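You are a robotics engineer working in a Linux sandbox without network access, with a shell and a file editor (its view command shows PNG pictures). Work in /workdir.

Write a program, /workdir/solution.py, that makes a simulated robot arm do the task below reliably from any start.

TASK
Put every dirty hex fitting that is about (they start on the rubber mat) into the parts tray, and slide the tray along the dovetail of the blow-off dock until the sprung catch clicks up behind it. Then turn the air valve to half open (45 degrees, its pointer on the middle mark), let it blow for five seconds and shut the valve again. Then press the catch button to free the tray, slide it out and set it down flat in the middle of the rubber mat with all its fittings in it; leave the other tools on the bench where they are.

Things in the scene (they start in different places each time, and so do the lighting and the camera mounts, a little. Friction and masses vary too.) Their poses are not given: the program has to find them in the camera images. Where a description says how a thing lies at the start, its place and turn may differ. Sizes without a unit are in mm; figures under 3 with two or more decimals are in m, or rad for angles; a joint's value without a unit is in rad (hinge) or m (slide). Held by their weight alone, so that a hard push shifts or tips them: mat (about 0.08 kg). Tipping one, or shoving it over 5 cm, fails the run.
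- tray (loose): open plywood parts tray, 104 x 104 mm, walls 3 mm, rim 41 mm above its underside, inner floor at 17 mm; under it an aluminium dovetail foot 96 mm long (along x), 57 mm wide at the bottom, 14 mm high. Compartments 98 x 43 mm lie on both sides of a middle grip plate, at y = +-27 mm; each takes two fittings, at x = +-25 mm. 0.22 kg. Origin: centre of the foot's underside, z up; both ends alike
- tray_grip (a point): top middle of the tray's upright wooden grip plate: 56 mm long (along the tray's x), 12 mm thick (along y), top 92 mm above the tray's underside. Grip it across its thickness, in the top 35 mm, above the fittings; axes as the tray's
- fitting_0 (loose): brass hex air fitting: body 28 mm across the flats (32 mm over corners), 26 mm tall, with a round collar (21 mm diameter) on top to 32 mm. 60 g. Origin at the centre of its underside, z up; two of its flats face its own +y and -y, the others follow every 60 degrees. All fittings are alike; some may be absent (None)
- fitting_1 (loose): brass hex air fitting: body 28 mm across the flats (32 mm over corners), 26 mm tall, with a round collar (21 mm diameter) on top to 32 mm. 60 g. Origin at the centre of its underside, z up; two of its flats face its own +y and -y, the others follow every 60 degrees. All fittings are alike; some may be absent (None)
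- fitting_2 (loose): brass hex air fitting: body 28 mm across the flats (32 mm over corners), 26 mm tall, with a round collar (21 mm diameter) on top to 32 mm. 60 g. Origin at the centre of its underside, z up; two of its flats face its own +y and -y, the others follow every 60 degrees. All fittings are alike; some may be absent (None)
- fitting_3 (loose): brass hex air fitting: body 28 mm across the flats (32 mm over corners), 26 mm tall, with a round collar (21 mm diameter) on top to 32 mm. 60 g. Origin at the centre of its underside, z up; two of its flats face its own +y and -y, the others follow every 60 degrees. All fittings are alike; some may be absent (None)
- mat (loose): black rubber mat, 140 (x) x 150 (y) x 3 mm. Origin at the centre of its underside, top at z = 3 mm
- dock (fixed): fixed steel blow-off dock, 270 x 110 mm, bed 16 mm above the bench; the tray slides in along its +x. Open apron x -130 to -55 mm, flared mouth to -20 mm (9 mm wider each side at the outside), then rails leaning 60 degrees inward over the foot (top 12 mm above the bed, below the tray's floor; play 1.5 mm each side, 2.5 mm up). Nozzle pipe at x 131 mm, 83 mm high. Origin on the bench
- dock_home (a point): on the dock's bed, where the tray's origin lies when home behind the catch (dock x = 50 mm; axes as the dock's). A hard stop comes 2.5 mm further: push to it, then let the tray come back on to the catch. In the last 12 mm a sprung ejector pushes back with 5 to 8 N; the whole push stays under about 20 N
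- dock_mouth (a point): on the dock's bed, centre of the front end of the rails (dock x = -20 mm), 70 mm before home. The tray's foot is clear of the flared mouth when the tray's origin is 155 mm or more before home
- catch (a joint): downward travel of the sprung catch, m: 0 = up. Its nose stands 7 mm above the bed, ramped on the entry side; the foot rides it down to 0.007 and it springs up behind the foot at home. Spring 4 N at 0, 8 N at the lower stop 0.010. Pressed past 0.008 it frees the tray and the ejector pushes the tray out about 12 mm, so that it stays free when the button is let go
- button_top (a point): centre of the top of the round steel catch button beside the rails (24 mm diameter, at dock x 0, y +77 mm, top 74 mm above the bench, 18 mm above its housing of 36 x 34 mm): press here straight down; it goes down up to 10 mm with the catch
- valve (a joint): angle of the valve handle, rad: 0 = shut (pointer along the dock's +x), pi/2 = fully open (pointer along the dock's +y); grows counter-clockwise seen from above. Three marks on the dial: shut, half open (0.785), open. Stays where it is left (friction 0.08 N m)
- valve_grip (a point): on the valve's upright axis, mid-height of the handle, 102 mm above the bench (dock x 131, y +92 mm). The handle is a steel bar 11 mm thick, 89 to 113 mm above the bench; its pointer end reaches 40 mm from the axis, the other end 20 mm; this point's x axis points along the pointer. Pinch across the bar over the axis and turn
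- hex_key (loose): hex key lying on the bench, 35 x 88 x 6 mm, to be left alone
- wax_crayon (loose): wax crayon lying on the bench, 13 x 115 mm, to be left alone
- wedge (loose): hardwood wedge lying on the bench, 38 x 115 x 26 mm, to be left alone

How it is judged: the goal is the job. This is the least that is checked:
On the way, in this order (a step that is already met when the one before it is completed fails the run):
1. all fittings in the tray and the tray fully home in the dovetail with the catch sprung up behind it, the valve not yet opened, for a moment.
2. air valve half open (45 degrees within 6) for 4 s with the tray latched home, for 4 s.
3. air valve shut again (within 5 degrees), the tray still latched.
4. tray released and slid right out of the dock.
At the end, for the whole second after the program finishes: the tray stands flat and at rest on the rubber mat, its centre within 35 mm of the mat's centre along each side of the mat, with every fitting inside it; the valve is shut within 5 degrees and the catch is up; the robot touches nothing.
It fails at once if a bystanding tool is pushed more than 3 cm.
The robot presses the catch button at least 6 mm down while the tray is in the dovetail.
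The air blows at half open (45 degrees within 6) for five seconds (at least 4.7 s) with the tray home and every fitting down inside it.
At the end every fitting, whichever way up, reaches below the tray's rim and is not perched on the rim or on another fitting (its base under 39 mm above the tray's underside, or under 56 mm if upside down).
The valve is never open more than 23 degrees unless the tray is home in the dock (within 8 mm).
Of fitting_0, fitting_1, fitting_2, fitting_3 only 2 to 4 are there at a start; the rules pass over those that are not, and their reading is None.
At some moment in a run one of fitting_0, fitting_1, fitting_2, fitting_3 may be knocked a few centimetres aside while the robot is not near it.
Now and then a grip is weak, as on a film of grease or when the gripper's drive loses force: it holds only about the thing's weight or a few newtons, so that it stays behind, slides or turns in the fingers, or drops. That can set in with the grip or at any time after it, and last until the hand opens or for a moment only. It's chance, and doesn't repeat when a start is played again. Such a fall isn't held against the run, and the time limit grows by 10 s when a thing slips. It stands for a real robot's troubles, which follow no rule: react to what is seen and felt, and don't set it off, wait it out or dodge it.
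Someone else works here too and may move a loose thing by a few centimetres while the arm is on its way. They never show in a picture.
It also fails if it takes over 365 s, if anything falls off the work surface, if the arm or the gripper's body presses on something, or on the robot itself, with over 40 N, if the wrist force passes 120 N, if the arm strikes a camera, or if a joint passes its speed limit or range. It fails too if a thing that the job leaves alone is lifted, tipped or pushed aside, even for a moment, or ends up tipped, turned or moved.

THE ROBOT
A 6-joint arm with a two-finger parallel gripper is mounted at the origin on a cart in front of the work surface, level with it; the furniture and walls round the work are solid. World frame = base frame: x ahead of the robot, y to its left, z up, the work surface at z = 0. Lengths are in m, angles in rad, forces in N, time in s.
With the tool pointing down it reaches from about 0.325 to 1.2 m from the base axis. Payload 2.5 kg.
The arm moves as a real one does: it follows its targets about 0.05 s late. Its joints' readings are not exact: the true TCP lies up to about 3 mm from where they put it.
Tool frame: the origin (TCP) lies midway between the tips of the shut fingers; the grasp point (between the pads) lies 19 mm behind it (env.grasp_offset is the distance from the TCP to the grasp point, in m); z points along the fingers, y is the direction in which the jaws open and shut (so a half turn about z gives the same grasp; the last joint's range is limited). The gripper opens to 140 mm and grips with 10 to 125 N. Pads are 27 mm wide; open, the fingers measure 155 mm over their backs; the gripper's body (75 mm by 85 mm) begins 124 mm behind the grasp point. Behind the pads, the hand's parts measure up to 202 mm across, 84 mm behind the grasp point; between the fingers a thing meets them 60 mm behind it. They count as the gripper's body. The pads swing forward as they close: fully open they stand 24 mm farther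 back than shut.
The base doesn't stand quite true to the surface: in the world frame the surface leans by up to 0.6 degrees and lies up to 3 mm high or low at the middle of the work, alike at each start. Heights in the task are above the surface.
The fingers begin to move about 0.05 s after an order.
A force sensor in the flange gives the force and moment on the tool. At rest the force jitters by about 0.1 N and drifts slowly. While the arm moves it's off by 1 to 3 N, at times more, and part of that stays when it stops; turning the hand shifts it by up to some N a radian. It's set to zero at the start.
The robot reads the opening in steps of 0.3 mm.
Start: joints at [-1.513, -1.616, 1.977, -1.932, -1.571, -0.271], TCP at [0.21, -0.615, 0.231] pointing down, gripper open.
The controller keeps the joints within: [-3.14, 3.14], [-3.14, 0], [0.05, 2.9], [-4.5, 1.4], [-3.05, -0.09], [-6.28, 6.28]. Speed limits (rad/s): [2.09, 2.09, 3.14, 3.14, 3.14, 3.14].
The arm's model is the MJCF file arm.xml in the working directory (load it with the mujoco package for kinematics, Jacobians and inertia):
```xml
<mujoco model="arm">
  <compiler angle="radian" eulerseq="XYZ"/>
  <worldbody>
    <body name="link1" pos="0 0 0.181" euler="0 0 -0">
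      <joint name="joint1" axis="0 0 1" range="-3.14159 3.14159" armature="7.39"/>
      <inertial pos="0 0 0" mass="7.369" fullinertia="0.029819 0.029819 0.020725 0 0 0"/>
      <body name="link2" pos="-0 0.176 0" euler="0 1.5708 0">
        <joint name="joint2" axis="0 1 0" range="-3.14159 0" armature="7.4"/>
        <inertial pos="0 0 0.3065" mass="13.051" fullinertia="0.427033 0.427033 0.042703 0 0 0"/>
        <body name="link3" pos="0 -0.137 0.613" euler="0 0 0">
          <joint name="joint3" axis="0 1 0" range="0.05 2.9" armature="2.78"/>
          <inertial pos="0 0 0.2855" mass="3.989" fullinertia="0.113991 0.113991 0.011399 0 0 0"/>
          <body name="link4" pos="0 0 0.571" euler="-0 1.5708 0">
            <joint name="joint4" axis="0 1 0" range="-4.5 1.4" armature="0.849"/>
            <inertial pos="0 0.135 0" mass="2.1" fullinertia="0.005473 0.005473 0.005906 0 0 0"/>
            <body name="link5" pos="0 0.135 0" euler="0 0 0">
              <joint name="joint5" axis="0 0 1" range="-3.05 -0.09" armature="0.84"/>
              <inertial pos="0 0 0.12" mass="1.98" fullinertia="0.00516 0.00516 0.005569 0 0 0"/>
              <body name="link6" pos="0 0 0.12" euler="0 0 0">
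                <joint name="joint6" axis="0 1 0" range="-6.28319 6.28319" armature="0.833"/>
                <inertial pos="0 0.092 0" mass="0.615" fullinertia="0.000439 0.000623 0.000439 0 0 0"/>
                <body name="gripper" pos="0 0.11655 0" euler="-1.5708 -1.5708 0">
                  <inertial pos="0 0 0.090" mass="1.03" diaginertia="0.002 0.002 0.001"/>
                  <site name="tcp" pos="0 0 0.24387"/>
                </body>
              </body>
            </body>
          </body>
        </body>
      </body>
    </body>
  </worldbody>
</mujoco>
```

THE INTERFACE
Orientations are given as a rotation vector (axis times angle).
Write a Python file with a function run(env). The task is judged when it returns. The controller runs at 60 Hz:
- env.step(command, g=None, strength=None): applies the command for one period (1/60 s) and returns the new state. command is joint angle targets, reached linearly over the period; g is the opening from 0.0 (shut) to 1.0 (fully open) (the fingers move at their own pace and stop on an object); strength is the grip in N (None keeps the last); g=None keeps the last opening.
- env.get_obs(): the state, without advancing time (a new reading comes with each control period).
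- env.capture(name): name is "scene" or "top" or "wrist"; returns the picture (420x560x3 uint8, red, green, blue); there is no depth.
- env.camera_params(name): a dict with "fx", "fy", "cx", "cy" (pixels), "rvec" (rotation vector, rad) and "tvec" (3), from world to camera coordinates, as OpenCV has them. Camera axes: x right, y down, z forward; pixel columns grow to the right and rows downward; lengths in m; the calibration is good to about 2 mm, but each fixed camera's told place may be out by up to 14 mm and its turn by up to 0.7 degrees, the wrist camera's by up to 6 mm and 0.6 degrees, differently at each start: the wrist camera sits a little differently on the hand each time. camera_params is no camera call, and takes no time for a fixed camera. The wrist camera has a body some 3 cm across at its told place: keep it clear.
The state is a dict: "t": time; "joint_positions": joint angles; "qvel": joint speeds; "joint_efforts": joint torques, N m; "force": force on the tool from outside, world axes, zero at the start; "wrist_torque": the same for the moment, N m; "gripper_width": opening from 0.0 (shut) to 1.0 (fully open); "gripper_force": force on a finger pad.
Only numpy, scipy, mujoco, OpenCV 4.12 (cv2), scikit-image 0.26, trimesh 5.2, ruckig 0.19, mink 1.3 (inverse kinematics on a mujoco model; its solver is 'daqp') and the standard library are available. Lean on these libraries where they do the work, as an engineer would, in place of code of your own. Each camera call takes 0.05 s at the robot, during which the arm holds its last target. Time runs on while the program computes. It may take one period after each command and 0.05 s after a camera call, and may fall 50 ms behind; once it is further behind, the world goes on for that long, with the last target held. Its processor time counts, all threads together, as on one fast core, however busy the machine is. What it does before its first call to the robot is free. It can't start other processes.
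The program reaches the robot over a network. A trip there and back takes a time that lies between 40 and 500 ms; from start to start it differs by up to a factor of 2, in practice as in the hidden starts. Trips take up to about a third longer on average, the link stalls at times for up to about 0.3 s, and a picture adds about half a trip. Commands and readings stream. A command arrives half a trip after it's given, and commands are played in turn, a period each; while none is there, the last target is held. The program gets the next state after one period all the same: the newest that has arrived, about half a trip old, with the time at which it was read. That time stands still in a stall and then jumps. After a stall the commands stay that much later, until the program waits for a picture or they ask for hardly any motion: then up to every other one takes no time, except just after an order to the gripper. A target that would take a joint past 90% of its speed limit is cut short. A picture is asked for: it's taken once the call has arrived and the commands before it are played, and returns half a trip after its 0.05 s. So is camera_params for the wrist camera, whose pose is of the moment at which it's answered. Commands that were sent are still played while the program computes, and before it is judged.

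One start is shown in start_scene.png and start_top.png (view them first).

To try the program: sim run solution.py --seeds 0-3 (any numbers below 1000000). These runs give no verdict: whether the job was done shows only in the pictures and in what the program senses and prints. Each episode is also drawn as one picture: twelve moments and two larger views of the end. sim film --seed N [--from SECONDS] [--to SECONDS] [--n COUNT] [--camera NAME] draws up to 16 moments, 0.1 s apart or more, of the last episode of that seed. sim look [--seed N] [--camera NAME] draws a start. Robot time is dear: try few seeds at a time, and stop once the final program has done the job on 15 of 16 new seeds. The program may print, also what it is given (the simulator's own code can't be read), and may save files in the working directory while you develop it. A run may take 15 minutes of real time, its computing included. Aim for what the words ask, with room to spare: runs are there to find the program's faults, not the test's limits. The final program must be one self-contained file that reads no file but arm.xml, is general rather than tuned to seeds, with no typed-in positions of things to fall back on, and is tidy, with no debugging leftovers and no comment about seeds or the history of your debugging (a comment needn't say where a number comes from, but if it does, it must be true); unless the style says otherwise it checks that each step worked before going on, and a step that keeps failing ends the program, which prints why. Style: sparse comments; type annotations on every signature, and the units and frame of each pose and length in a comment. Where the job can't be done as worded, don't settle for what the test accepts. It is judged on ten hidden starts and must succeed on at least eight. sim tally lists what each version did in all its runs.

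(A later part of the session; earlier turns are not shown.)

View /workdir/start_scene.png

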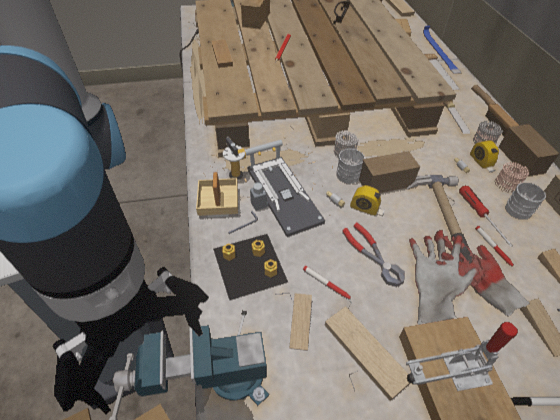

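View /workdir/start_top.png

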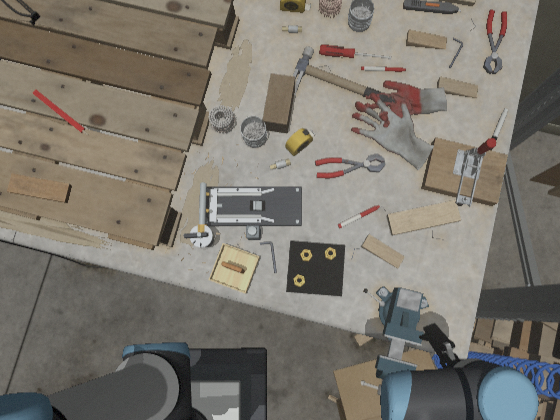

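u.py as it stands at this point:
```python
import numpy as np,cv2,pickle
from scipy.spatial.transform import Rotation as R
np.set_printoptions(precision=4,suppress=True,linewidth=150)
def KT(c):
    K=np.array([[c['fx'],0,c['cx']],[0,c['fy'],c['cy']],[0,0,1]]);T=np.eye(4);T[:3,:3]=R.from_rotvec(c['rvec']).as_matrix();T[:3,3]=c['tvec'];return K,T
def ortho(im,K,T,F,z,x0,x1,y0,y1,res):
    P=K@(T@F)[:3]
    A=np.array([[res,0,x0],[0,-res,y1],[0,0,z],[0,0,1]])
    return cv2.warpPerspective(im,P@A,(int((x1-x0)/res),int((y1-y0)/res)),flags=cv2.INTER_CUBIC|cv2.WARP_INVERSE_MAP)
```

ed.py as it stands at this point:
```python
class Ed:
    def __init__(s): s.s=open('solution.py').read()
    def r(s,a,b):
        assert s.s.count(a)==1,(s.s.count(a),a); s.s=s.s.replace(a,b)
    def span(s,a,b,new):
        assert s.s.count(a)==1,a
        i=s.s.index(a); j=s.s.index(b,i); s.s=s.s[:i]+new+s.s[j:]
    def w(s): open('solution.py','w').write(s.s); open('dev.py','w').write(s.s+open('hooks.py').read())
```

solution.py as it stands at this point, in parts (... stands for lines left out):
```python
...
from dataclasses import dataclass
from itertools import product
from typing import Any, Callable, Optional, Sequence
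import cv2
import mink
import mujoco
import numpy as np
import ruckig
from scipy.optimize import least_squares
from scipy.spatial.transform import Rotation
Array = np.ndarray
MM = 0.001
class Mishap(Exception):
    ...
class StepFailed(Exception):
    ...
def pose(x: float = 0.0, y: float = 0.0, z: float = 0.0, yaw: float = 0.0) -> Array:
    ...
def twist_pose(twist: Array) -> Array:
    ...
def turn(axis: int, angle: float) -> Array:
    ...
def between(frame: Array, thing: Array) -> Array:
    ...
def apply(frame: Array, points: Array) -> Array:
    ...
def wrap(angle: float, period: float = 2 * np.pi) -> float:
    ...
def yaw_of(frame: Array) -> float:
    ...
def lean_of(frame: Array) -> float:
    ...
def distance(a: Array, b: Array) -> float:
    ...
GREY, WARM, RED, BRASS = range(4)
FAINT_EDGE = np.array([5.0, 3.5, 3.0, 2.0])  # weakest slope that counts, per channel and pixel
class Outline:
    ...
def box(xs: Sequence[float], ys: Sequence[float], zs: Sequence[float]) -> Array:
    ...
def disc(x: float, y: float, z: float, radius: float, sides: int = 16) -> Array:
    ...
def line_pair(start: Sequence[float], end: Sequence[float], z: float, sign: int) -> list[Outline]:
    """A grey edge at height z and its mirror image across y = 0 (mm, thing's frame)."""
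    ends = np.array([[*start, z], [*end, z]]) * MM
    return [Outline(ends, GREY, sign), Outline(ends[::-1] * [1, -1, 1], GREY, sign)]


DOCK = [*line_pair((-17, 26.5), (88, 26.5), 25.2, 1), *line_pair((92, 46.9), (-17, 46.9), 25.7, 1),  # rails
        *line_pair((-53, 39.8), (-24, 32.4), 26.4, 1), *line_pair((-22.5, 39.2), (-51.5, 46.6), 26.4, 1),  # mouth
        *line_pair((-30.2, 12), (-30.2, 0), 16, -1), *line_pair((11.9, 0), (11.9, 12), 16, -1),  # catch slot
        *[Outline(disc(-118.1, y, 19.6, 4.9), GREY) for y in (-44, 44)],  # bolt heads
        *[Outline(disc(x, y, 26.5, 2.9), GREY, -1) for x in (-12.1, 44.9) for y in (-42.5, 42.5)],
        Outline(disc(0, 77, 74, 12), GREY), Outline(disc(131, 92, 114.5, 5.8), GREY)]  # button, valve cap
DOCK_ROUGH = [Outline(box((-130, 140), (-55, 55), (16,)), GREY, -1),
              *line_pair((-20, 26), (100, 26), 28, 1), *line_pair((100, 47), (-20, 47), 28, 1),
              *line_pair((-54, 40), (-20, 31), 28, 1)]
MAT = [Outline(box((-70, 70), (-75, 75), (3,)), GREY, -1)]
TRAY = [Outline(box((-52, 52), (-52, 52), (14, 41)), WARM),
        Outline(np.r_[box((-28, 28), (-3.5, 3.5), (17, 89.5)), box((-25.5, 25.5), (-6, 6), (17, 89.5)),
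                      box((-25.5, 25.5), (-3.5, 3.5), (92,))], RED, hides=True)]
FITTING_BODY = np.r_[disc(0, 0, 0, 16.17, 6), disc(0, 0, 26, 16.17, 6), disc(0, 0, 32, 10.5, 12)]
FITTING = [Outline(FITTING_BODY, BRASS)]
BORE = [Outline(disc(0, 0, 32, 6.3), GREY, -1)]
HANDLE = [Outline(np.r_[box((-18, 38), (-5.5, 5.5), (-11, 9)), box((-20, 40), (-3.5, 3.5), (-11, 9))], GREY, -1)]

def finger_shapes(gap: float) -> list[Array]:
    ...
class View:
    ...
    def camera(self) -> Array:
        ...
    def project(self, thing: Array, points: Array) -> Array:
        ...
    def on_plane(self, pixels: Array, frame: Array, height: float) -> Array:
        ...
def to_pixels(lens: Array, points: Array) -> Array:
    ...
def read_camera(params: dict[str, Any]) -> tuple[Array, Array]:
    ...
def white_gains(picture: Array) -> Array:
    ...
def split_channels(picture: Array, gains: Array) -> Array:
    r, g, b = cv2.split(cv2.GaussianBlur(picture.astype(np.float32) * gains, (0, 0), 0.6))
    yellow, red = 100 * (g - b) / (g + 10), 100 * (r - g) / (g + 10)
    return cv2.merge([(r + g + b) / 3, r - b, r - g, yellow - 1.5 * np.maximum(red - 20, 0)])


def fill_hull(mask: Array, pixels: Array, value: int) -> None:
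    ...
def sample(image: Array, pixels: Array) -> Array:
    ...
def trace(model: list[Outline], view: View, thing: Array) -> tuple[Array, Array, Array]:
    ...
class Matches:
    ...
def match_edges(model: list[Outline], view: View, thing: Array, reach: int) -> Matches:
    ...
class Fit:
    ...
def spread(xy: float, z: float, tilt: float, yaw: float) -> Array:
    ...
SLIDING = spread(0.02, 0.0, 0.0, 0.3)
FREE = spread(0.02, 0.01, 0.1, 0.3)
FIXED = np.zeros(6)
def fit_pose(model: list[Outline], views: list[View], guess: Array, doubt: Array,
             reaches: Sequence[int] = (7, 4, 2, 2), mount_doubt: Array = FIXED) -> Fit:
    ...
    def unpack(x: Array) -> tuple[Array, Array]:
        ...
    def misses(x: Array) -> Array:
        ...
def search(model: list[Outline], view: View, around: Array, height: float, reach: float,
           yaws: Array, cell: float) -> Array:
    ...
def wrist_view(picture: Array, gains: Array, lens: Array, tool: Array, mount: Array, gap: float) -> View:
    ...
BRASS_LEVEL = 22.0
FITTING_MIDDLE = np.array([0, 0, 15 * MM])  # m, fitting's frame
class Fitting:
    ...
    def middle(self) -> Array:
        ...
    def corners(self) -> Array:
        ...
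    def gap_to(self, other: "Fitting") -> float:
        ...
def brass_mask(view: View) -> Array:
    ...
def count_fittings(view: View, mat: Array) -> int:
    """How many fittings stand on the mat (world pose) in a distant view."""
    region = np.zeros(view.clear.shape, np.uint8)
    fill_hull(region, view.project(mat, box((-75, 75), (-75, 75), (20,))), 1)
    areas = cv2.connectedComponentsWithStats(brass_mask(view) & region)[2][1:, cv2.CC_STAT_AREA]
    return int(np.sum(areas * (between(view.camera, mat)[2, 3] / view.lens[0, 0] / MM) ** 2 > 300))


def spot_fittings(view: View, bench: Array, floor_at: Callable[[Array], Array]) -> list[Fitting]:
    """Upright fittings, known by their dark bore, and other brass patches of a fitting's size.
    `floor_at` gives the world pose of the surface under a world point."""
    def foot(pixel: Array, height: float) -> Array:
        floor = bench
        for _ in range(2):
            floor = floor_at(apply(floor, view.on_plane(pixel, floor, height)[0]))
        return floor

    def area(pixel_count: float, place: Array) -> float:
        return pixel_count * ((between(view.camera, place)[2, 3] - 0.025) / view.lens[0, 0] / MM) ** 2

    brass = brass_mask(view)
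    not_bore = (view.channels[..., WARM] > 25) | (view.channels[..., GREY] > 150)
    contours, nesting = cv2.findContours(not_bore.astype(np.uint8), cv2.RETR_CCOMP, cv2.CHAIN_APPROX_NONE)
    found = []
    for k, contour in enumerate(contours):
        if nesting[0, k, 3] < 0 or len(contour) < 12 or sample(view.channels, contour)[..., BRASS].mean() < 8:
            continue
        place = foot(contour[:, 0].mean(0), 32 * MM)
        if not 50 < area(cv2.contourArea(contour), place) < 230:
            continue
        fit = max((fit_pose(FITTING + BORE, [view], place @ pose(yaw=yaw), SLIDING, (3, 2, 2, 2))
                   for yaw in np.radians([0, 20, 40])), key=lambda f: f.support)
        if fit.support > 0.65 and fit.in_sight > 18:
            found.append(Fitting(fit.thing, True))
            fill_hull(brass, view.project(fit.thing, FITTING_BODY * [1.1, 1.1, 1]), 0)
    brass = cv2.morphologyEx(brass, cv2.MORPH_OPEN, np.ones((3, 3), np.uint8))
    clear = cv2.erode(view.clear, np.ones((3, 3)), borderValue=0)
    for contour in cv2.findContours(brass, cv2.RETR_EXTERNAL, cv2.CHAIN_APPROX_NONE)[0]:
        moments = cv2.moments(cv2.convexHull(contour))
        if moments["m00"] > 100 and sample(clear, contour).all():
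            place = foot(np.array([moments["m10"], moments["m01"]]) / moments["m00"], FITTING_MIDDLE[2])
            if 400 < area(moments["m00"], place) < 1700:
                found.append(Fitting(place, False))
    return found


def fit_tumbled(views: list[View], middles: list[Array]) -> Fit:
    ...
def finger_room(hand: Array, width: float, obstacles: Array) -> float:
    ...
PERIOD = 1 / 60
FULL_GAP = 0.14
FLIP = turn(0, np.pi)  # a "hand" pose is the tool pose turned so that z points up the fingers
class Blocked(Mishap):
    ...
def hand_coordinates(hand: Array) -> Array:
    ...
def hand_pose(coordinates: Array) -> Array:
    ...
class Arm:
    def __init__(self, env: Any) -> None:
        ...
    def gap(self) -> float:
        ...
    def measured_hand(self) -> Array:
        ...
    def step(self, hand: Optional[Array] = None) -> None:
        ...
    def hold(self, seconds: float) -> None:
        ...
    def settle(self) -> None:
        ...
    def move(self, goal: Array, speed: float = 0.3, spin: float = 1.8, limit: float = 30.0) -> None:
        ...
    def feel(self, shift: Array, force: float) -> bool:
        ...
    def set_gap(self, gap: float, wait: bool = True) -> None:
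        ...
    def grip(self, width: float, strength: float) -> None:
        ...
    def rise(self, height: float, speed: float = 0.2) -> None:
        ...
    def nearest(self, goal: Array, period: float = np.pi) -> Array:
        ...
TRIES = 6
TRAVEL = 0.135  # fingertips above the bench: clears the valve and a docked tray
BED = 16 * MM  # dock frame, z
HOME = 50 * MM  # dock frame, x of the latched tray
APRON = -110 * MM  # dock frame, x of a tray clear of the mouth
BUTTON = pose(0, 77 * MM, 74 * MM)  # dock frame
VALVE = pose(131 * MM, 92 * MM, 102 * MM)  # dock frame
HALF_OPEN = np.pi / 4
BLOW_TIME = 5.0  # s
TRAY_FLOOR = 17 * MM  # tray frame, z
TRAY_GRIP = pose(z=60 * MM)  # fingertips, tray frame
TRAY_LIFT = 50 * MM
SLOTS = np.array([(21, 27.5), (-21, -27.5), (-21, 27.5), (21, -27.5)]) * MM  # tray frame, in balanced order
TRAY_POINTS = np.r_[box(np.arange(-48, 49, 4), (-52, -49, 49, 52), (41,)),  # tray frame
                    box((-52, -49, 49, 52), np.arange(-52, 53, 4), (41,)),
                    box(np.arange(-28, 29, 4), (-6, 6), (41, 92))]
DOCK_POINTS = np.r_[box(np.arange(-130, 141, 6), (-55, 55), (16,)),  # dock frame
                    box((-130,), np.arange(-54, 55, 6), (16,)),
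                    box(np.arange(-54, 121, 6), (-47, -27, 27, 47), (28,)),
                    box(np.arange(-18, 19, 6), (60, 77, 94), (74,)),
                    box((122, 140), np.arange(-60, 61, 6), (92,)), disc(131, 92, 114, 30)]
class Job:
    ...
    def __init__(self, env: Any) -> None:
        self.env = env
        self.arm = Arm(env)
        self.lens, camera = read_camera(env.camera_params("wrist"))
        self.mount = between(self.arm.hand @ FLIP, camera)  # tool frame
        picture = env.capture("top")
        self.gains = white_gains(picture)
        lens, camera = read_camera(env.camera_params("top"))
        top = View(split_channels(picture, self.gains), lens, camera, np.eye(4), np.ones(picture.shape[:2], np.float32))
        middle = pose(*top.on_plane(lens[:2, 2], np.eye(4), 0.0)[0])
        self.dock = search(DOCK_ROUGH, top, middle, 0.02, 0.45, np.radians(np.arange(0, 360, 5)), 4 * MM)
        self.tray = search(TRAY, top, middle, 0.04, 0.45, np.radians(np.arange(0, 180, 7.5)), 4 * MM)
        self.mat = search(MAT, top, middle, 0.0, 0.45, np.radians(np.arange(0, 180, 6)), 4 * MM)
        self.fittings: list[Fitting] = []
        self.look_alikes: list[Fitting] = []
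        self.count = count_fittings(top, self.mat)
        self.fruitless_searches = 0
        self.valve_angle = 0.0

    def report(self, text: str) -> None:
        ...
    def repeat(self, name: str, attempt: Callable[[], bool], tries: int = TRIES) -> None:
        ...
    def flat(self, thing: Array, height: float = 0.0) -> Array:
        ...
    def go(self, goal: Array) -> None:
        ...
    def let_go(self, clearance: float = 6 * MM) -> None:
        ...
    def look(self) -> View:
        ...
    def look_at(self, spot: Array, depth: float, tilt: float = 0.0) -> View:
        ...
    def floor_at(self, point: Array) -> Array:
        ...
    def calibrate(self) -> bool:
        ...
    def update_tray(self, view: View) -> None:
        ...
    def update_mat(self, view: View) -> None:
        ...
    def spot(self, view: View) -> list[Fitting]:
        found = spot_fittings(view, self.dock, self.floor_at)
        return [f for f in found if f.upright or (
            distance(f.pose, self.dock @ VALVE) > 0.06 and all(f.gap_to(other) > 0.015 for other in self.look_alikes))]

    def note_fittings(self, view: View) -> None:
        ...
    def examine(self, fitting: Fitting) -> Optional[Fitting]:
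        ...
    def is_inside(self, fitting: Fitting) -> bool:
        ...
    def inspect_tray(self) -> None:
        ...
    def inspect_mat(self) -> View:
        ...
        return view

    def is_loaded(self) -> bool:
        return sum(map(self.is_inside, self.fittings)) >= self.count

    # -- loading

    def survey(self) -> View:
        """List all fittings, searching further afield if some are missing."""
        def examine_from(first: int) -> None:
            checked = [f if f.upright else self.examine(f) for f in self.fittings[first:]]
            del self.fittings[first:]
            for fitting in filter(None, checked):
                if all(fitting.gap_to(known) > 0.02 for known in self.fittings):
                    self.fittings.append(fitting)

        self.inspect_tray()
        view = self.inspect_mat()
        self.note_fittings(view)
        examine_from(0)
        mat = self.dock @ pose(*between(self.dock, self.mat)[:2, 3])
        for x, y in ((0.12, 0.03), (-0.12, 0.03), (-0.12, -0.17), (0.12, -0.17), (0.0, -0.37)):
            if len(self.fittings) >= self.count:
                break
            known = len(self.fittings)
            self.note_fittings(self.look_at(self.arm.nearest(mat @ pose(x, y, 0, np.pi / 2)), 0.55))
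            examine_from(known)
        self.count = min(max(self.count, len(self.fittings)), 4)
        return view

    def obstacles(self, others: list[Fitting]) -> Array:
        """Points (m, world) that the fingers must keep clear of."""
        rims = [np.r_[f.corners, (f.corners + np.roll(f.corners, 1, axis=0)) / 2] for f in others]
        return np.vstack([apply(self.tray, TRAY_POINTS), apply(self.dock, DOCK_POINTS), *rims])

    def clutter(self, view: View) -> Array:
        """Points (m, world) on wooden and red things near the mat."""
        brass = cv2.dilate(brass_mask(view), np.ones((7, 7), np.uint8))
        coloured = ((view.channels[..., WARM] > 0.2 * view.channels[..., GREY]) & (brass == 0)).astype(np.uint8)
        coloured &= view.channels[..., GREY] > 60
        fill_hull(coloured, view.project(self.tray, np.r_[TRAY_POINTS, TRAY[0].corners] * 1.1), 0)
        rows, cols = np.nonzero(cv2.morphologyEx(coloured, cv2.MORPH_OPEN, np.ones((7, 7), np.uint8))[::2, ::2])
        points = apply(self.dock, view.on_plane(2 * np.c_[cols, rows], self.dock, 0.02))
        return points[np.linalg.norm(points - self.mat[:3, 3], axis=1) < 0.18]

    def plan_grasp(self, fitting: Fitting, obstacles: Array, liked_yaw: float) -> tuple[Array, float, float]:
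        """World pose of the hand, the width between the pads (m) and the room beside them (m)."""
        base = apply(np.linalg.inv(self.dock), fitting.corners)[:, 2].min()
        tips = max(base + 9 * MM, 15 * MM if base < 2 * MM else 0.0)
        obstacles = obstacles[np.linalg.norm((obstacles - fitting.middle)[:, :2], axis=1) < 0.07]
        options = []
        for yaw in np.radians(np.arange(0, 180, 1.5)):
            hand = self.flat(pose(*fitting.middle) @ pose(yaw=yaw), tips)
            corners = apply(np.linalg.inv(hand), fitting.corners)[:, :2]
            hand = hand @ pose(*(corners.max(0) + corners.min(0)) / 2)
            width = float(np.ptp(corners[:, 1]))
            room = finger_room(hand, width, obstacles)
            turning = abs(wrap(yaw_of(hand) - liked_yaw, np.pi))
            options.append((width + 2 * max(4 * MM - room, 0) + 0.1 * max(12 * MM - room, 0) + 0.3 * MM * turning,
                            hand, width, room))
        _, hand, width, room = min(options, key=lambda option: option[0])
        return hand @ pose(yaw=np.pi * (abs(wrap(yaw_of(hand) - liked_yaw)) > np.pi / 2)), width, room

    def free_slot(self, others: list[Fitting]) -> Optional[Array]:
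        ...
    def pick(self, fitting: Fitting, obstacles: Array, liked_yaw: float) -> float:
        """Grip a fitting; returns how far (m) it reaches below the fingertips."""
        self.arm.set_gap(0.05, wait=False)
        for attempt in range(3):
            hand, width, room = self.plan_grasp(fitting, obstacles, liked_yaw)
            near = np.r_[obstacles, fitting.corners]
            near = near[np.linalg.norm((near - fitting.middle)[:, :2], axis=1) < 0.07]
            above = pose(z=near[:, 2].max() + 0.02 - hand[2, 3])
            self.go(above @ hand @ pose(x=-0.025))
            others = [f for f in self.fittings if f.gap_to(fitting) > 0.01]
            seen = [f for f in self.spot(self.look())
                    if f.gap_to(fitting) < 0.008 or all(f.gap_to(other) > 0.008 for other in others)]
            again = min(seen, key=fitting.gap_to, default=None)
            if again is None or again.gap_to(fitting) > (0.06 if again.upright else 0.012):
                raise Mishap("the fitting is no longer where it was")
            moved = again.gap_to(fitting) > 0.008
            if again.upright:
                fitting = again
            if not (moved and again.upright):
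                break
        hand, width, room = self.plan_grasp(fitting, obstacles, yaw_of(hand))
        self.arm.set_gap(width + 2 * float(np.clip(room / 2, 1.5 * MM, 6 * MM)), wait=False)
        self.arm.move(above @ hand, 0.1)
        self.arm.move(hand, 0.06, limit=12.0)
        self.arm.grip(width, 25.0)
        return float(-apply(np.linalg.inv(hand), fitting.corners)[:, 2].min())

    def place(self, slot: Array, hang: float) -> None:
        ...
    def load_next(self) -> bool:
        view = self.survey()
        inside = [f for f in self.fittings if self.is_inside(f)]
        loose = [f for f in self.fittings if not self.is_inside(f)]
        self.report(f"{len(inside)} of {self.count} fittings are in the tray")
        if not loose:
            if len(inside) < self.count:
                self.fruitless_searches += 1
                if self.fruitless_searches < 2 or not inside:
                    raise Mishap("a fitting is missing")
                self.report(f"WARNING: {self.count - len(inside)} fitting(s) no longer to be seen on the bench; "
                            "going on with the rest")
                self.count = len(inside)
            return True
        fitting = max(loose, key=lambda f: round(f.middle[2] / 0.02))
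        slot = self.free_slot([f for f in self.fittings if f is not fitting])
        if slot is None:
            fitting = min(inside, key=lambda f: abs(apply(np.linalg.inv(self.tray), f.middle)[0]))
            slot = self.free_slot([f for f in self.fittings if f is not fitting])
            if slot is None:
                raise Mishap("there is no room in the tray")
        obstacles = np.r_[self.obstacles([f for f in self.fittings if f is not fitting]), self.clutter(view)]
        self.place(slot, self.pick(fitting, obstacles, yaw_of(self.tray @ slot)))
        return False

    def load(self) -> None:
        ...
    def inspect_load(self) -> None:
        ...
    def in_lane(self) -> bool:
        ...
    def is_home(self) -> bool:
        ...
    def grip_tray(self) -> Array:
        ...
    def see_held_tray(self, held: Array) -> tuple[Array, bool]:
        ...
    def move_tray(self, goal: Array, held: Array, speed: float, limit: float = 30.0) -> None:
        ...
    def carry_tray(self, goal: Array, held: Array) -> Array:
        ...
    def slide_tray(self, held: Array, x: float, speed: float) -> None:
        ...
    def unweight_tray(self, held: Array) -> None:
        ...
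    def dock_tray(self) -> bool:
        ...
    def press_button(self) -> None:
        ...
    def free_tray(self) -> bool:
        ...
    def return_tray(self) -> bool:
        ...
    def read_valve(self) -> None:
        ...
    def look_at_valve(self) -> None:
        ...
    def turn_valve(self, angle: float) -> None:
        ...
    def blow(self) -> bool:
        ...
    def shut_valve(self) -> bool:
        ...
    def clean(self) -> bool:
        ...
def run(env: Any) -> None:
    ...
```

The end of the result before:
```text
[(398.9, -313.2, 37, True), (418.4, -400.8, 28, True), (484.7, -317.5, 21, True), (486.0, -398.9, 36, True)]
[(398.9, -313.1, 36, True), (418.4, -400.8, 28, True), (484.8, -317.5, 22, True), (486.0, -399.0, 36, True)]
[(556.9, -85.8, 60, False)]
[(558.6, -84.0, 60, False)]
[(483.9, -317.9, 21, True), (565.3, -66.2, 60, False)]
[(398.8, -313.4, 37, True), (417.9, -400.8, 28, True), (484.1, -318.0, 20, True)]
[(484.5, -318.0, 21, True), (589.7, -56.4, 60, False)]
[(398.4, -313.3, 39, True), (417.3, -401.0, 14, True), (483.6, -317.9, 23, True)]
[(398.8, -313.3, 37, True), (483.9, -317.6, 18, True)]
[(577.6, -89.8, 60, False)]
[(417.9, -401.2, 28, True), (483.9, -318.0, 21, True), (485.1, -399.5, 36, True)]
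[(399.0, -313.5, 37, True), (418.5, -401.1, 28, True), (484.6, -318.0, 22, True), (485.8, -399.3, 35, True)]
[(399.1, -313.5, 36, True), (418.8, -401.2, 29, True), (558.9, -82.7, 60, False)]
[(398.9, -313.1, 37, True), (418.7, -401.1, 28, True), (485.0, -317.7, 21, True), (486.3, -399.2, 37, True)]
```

```bash
cd /workdir; sim run dev.py --seeds 1
```

```text
seed 1: stopped at 43.35 s: the force at the wrist passed 120 N (43.35 s, 3.23 s of it while the program computed)
  peaks (forces smoothed over 0.04 s; joint_speed as a share of its limit): {'wrist_N': 123.01, 'joint_speed': 0.84}; upsets: ['fitting_2 knocked at 34.6 s']
  printed:
          [11.6] calibrate [ 639.9 -154.2    0.2] yaw 96.03 lean 0.43 lag 0.00
      11.6 s  finding the dock: done
          [14.2] inspect_tray [ 24.9 213.9   0. ] yaw -3.85 lean 0.00[]
      16.6 s  0 of 3 fittings are in the tray
          [22.7] grip 27.6 24.2 lag 0.31
          [31.9] inspect_tray [ 25.2 214.4   0. ] yaw -3.96 lean 0.00[(False, [22.4, 28.9, 17.0])]
          [37.7] examine [ 48.3 241.4  47.5] yaw -99.87 lean 158.01False
      37.7 s  1 of 3 fittings are in the tray
    final on mat [-19.  188.4   0. ] yaw 93.46 lean 0.00
    d/r_224557616.pkl
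seed 1 drawn, picture: /workdir/pics/film_5_1.png
1 run
```

```bash
cd /workdir; cat > show.py <<'E'
import sys,glob,os
from u import *
from solution import *
def load(n=None):
    n=n or max(glob.glob('d/r_*'),key=os.path.getmtime)
    if '/' not in n: n=f'd/r_{n}.pkl'
    L=pickle.load(open(n,'rb')); L['steps']=np.array(L['steps'])
    for v in L['views']: v['im']=cv2.imdecode(v['im'],1)
    return L
def mk(v): return wrist_view(v['im'],v['gains'],v['lens'],v['tool'],v['mount'],v['gap'])
def sheet(L,t0,t1,cols=3,brass=False):
    ims=[]
    for i,v in enumerate(L['views']):
        if t0<=v['t']<=t1:
            im=v['im'][...,::-1].copy()
            if brass:
                m=brass_mask(mk(v)); im[cv2.morphologyEx(m,cv2.MORPH_GRADIENT,np.ones((2,2)))>0]=(255,0,255)
            cv2.putText(im,f"{i} t={v['t']:.1f} {v['who'][-2:]}",(0,410),0,.55,(0,255,0),1); ims.append(im)
    ims+=[ims[0]*0]*(-len(ims)%cols)
    cv2.imwrite('m.png',np.vstack([np.hstack(ims[i:i+cols]) for i in range(0,len(ims),cols)]))
def forces(L,t0,t1,k=6):
    S=L['steps']; D=np.linalg.inv(L['dock'])
    for s in S[(S[:,0]>=t0)&(S[:,0]<=t1)][::k]: print(f"{s[0]:.2f}",(apply(D,s[1:4])*1000).round(1),(apply(D,s[4:7])*1000).round(1),(D[:3,:3]@s[7:10]).round(1),round(s[10]*1000,1),round(s[11],1))
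if __name__=='__main__':
    L=load(sys.argv[4] if len(sys.argv)>4 else None); {'v':sheet,'b':lambda *a:sheet(*a,brass=True),'f':forces}[sys.argv[1]](L,float(sys.argv[2]),float(sys.argv[3]))
E
python show.py b 14 44; python show.py f 41 44
```

View /workdir/m.png

```text
41.02 [-120.1  185.6   55.1] [-120.8  185.4  107.2] [3.6 4.9 1.4] 49.9 0.0
41.12 [-120.1  185.6   55.1] [-120.4  185.6   87.1] [3.  3.8 1. ] 49.9 0.0
41.77 [-120.1  185.6   55.1] [-120.   185.6   55.1] [2.6 5.3 0.5] 49.9 0.0
41.86 [-119.9  186.4   55.1] [-120.1  185.6   55.1] [2.7 5.3 0.4] 49.9 0.0
41.95 [-119.   190.3   55.1] [-120.1  185.6   55.1] [2.8 5.3 0.5] 49.9 0.0
42.05 [-117.5  197.1   55.1] [-120.1  185.7   55.1] [2.7 5.  0.5] 45.8 0.0
42.17 [-115.9  204.2   55.1] [-119.8  187.    55.1] [2.3 4.6 0.6] 40.1 0.0
42.26 [-114.9  208.6   55.1] [-119.1  190.    55.1] [2.5 3.3 0.7] 40.1 0.0
42.33 [-114.6  209.7   55.1] [-118.1  194.5   55.1] [2.5 3.2 0.5] 40.1 0.0
42.48 [-114.6  209.7   55. ] [-115.8  204.5   55.1] [ 1.9  4.2 -0.3] 40.1 0.0
42.52 [-114.6  209.7   53.7] [-115.2  207.1   55.1] [3.1 4.4 0.2] 40.1 0.0
42.67 [-114.6  209.7   50.1] [-114.6  209.7   55.1] [2.9 4.7 0.1] 40.1 0.0
42.77 [-114.6  209.7   44.6] [-114.7  209.7   55. ] [2.6 4.7 0.1] 40.1 0.0
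42.87 [-114.5  209.7   38.6] [-114.7  209.7   53.8] [ 2.3  5.1 -0.1] 40.1 0.0
42.95 [-114.5  209.7   32.6] [-114.7  209.6   51. ] [2.8 4.9 0.7] 40.1 0.0
43.08 [-114.4  209.7   26.6] [-114.6  209.6   44.7] [1.6 5.2 0.5] 40.1 0.0
43.14 [-114.4  209.7   20.6] [-114.6  209.7   40.7] [3.  5.4 0.6] 40.1 0.0
```

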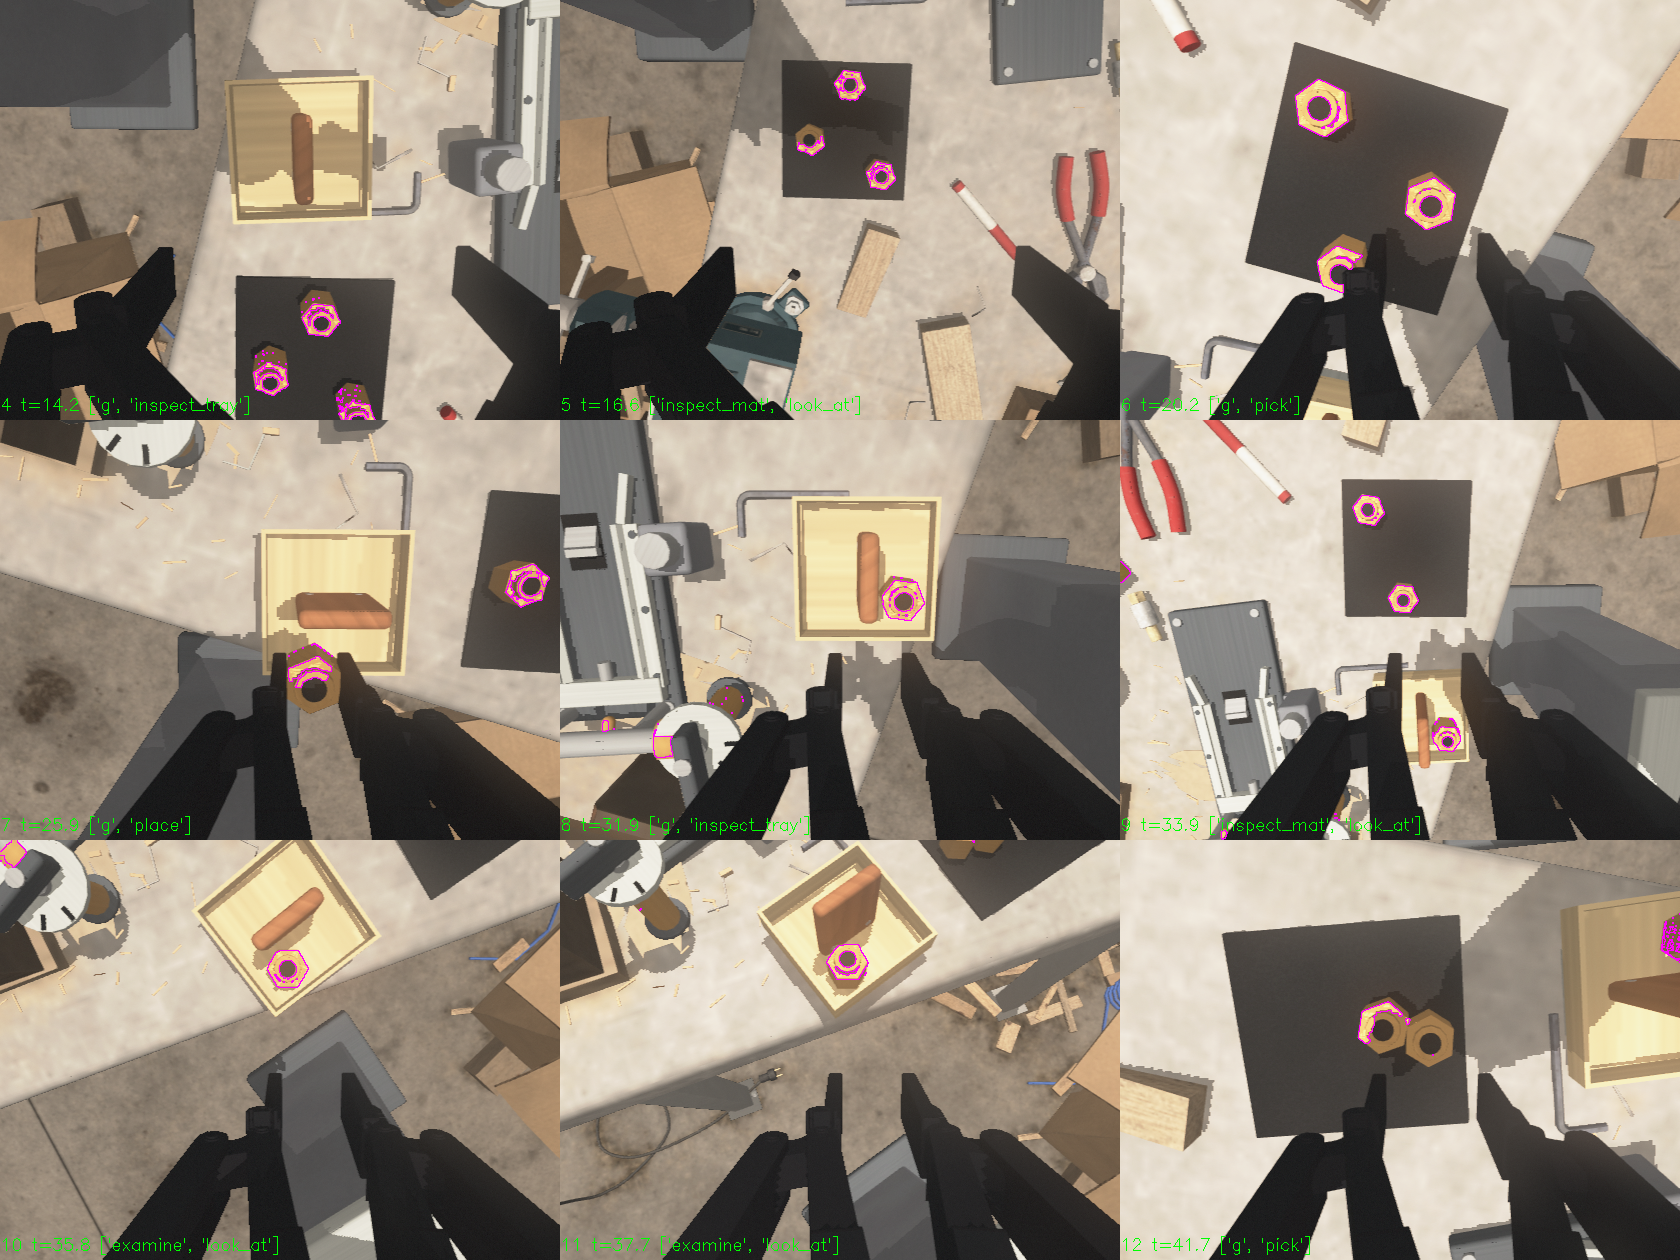

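```bash
cd /workdir; python - <<'E'
from show import *
L=load()
for i,p in ((8,(343,181)),(10,(288,128)),(12,(310,203)),(6,(311,206))):
    V=mk(L['views'][i]); print(i); 
    for c in (0,1,3): print(V.channels[p[1],p[0]-28:p[0]+28:2,c].round().astype(int))
E
```

```text
8
[142 125 141 137 175 186 197 164 179 166  97  89  89  88  88  89  88  88  98 173 178 177 195 201 198 185 126 123]
[88 69 53 62 97 95 85 94 98 93 37 31 30 31 30 30 29 29 38 95 99 96 88 83 73 57 45 44]
[-8  0 18 20 30 31 30 24 30 25 12 11 11 10 10 11  9 10 11 29 29 30 30 30 24 18 17 17]
10
[156 165 211 209 192 205 189 169 184 159  96  93  93  94  94  94  94  99 167 184 176 184 193 201 214 217 219 221]
[53 55 45 57 90 79 84 94 96 86 34 31 32 32 32 33 32 38 92 98 98 96 91 81 50 44 40 37]
[17 18 15 19 30 29 29 26 30 22 12 11 10 10 11 10 10 10 25 31 28 30 30 29 18 15 15 14]
12
[120  85  95 121 122 118 119 117 107  58  53  53  52  52  53  54  54  53  55  67 119 122 122 117 122 100  59  57]
[71 42 51 72 72 71 71 70 61 16  9  8  9  8  8  8  7  7  7 19 69 71 70 66 69 50  7  6]
[19 19 20 21 21 19 19 19 19 10  4  2  3  4  3  3  2  2  2 11 18 19 19 20 20 19  3  1]
6
[ 70 109 185 191 196 189 189 185 149  74  76  75  74  75  77  76  77  77  77 147 192 191 184 189 187 105  81  82]
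[12 56 98 96 90 96 97 99 82 15 15 16 16 16 16 16 16 17 16 79 94 95 98 95 95 41 14 13]
[ 2 19 32 32 31 32 32 32 22  3  3  4  5  4  4  5  4  5  5 21 31 31 31 31 31 16  4  2]
```

```bash
cd /workdir; python - <<'E'
from ed import Ed
e=Ed()
e.r('''    yellow, red = 100 * (g - b) / (g + 10), 100 * (r - g) / (g + 10)
    return cv2.merge([(r + g + b) / 3, r - b, r - g, yellow - 1.5 * np.maximum(red - 20, 0)])''','''    return cv2.merge([(r + g + b) / 3, r - b, r - g, 100 * (g - b) / (g + 10)])''')
e.r('''        Outline(np.r_[box((-28, 28), (-3.5, 3.5), (17, 89.5)), box((-25.5, 25.5), (-6, 6), (17, 89.5)),
                      box((-25.5, 25.5), (-3.5, 3.5), (92,))], RED, hides=True)]''','''        Outline(GRIP_PLATE, RED, hides=True)]''')
e.r("TRAY = [Outline(","""GRIP_PLATE = np.r_[box((-28, 28), (-3.5, 3.5), (17, 89.5)), box((-25.5, 25.5), (-6, 6), (17, 89.5)),
                   box((-25.5, 25.5), (-3.5, 3.5), (92,))]
TRAY = [Outline(""")
e.span("def spot_fittings(","    def foot(",'''def blot(mask: Array, view: View, thing: Array, corners: Array) -> None:
    """Clear from `mask` a convex shape (m, in the frame of the world pose `thing`) and its fringe."""
    pixels = view.project(thing, corners)
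    fill_hull(mask, np.vstack([pixels + shift for shift in product((-2, 2), repeat=2)]), 0)


def find_bores(view: View) -> list[tuple[Array, float]]:
    """Centre (pixels) and pixel count of each round dark spot with brass about it."""
    light = view.channels[..., GREY] + view.channels[..., WARM] / 2
    dark = light < 0.68 * cv2.morphologyEx(light, cv2.MORPH_CLOSE, np.ones((29, 29), np.uint8))
    bores = []
    for contour in cv2.findContours(dark.astype(np.uint8), cv2.RETR_LIST, cv2.CHAIN_APPROX_NONE)[0]:
        centre, radius = cv2.minEnclosingCircle(contour)
        if radius > 3 and cv2.contourArea(contour) > 0.55 * np.pi * radius ** 2:
            ring = sample(view.channels, centre + 1.4 * (contour - centre))[..., BRASS]
            if np.median(ring) > 0.8 * BRASS_LEVEL:
                bores.append((np.array(centre), np.pi * radius ** 2))
    return bores


def spot_fittings(view: View, bench: Array, tray: Array, floor_at: Callable[[Array], Array]) -> list[Fitting]:
    """Upright fittings, known by their bore, and other brass patches of a fitting's size. `bench`
    and `tray` are world poses; `floor_at` gives that of the surface under a world point."""
''')
e.span("    not_bore = ","        fit = max((fit_pose(FITTING + BORE","""    blot(brass, view, tray, GRIP_PLATE)
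    found = []
    for centre, pixel_count in find_bores(view):
        place = foot(centre, 32 * MM)
        if not 70 < area(pixel_count, place) < 200:
            continue
""")
e.r("            fill_hull(brass, view.project(fit.thing, FITTING_BODY * [1.1, 1.1, 1]), 0)","            blot(brass, view, fit.thing, FITTING_BODY)")
e.r("spot_fittings(view, self.dock, self.floor_at)","spot_fittings(view, self.dock, self.tray, self.floor_at)")
e.span("    def clutter(","    def plan_grasp",'''    def clutter(self, view: View, known: list[Fitting]) -> Array:
        """Points (m, world) on brass, wooden and red things other than the tray and `known`."""
        grey = view.channels[..., GREY]
        coloured = ((view.channels[..., WARM] > 0.2 * grey) & (grey > 70)).astype(np.uint8)
        blot(coloured, view, self.tray, TRAY[0].corners)
        coloured |= brass_mask(view)
        blot(coloured, view, self.tray, GRIP_PLATE)
        for fitting in known:
            blot(coloured, view, fitting.pose, FITTING_BODY)
        rows, cols = np.nonzero(cv2.morphologyEx(coloured, cv2.MORPH_OPEN, np.ones((7, 7), np.uint8))[::2, ::2])
        height = between(self.dock, pose(*known[0].middle))[2, 3] + 0.01
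        return apply(self.dock, view.on_plane(2 * np.c_[cols, rows], self.dock, height))

''')
e.span("    def pick(","        self.arm.grip(width, 25.0)",'''    def pick(self, fitting: Fitting, liked_yaw: float) -> float:
        """Grip a fitting; returns how far (m) it reaches below the fingertips."""
        self.arm.set_gap(0.05, wait=False)
        others = [f for f in self.fittings if f is not fitting]
        obstacles = self.obstacles(others)
        hand = self.plan_grasp(fitting, obstacles, liked_yaw)[0]
        for _ in range(3):
            near = np.r_[obstacles, fitting.corners]
            near = near[np.linalg.norm((near - fitting.middle)[:, :2], axis=1) < 0.09]
            above = pose(z=near[:, 2].max() + 0.022 - hand[2, 3])
            self.go(above @ hand @ pose(x=-0.055))
            view = self.look()
            seen = self.spot(view)
            again = min(seen, key=fitting.gap_to, default=None)
            if again is None or again.gap_to(fitting) > (0.06 if again.upright else 0.012):
                raise Mishap("the fitting is no longer where it was")
            if fitting.upright and not again.upright:
                raise Mishap("the fitting no longer stands upright")
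            moved = again.gap_to(fitting) > 0.012
            fitting = again if again.upright else fitting
            others = [f for f in seen if f.upright and f is not again]
            obstacles = np.r_[self.obstacles(others), self.clutter(view, [fitting, *others])]
            hand, width, room = self.plan_grasp(fitting, obstacles, yaw_of(hand))
            if not moved:
                break
        if room < MM:
            self.hemmed_in.append(fitting)
            raise Mishap("there is no room for the fingers beside the fitting")
        self.arm.set_gap(width + 2 * float(np.clip(room / 2, MM, 6 * MM)), wait=False)
        self.arm.move(above @ hand, 0.15, limit=20.0)
        self.arm.move(hand, 0.06, limit=12.0)
''')
e.r("        self.count = count_f","        self.hemmed_in: list[Fitting] = []\n        self.count = count_f")
e.r("key=lambda f: round(f.middle[2] / 0.02))","key=lambda f: (-sum(f.gap_to(h) < 0.01 for h in self.hemmed_in),\n                                            round(f.middle[2] / 0.02)))")
e.r('''        obstacles = np.r_[self.obstacles([f for f in self.fittings if f is not fitting]), self.clutter(view)]
        self.place(slot, self.pick(fitting, obstacles, yaw_of''','''        self.place(slot, self.pick(fitting, yaw_of''')
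e.r("        view = self.survey()","        self.survey()")
e.r("def survey(self) -> View:","def survey(self) -> None:")
e.r('''        view = self.inspect_mat()
        self.note_fittings(view)''','''        self.note_fittings(self.inspect_mat())''')
e.r('''len(self.fittings)), 4)
        return view
''','''len(self.fittings)), 4)
''')
e.r("        self.arm.set_gap(0.05, wait=False)\n        others = [f for f in self.fittings if f is not fitting]\n        obstacles = self.obstacles(others)","        self.arm.set_gap(0.05, wait=False)\n        obstacles = self.obstacles([f for f in self.fittings if f is not fitting])")
e.w()
E
cat > t7.py <<'E'
from show import *
import time
L=load(sys.argv[1] if len(sys.argv)>1 else None)
j=Job.__new__(Job); j.look_alikes=[]
for i,v in enumerate(L['views']):
    if i<4: continue
    j.dock,j.tray,j.mat=v['dock'],v['tray'],v['mat']; V=mk(v)
    if i+1<len(L['views']): j.tray,j.mat=L['views'][i+1]['tray'],L['views'][i+1]['mat']
    t=time.time();F=j.spot(V)
    print(i,round(v['t']),v['who'][-1],f"{time.time()-t:.2f}",sorted([(*(between(j.dock,f.pose)[:3,3]*1000).round(1).tolist(),round(np.degrees(yaw_of(f.pose))%60),f.upright) for f in F]))
E
python t7.py
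```

```text
4 14 inspect_tray 0.18 [(-166.9, 257.4, 3.0, 37, True), (-115.6, 209.9, 3.0, 53, True)]
5 17 look_at 0.25 [(-211.3, 186.5, 3.0, 49, True), (-165.9, 258.2, 3.0, 37, True), (-114.3, 210.5, 3.0, 53, True)]
6 20 pick 0.44 [(-211.1, 186.6, 3.0, 50, True), (-165.5, 258.5, 3.0, 38, True), (-114.0, 210.8, 3.0, 53, True)]
7 26 place 0.15 [(-115.6, 210.2, 3.0, 53, True)]
8 32 inspect_tray 0.16 [(47.7, 240.3, 17.0, 55, True)]
9 34 look_at 0.29 [(-211.5, 185.8, 3.0, 49, True), (-114.4, 210.0, 3.0, 54, True), (48.0, 240.0, 17.0, 54, True)]
10 36 look_at 0.15 [(47.5, 239.8, 17.0, 55, True)]
11 38 look_at 0.14 [(47.3, 239.6, 17.0, 54, True)]
12 42 pick 0.28 [(-140.3, 223.3, 3.0, 44, True), (-114.2, 209.6, 3.0, 52, True)]
```

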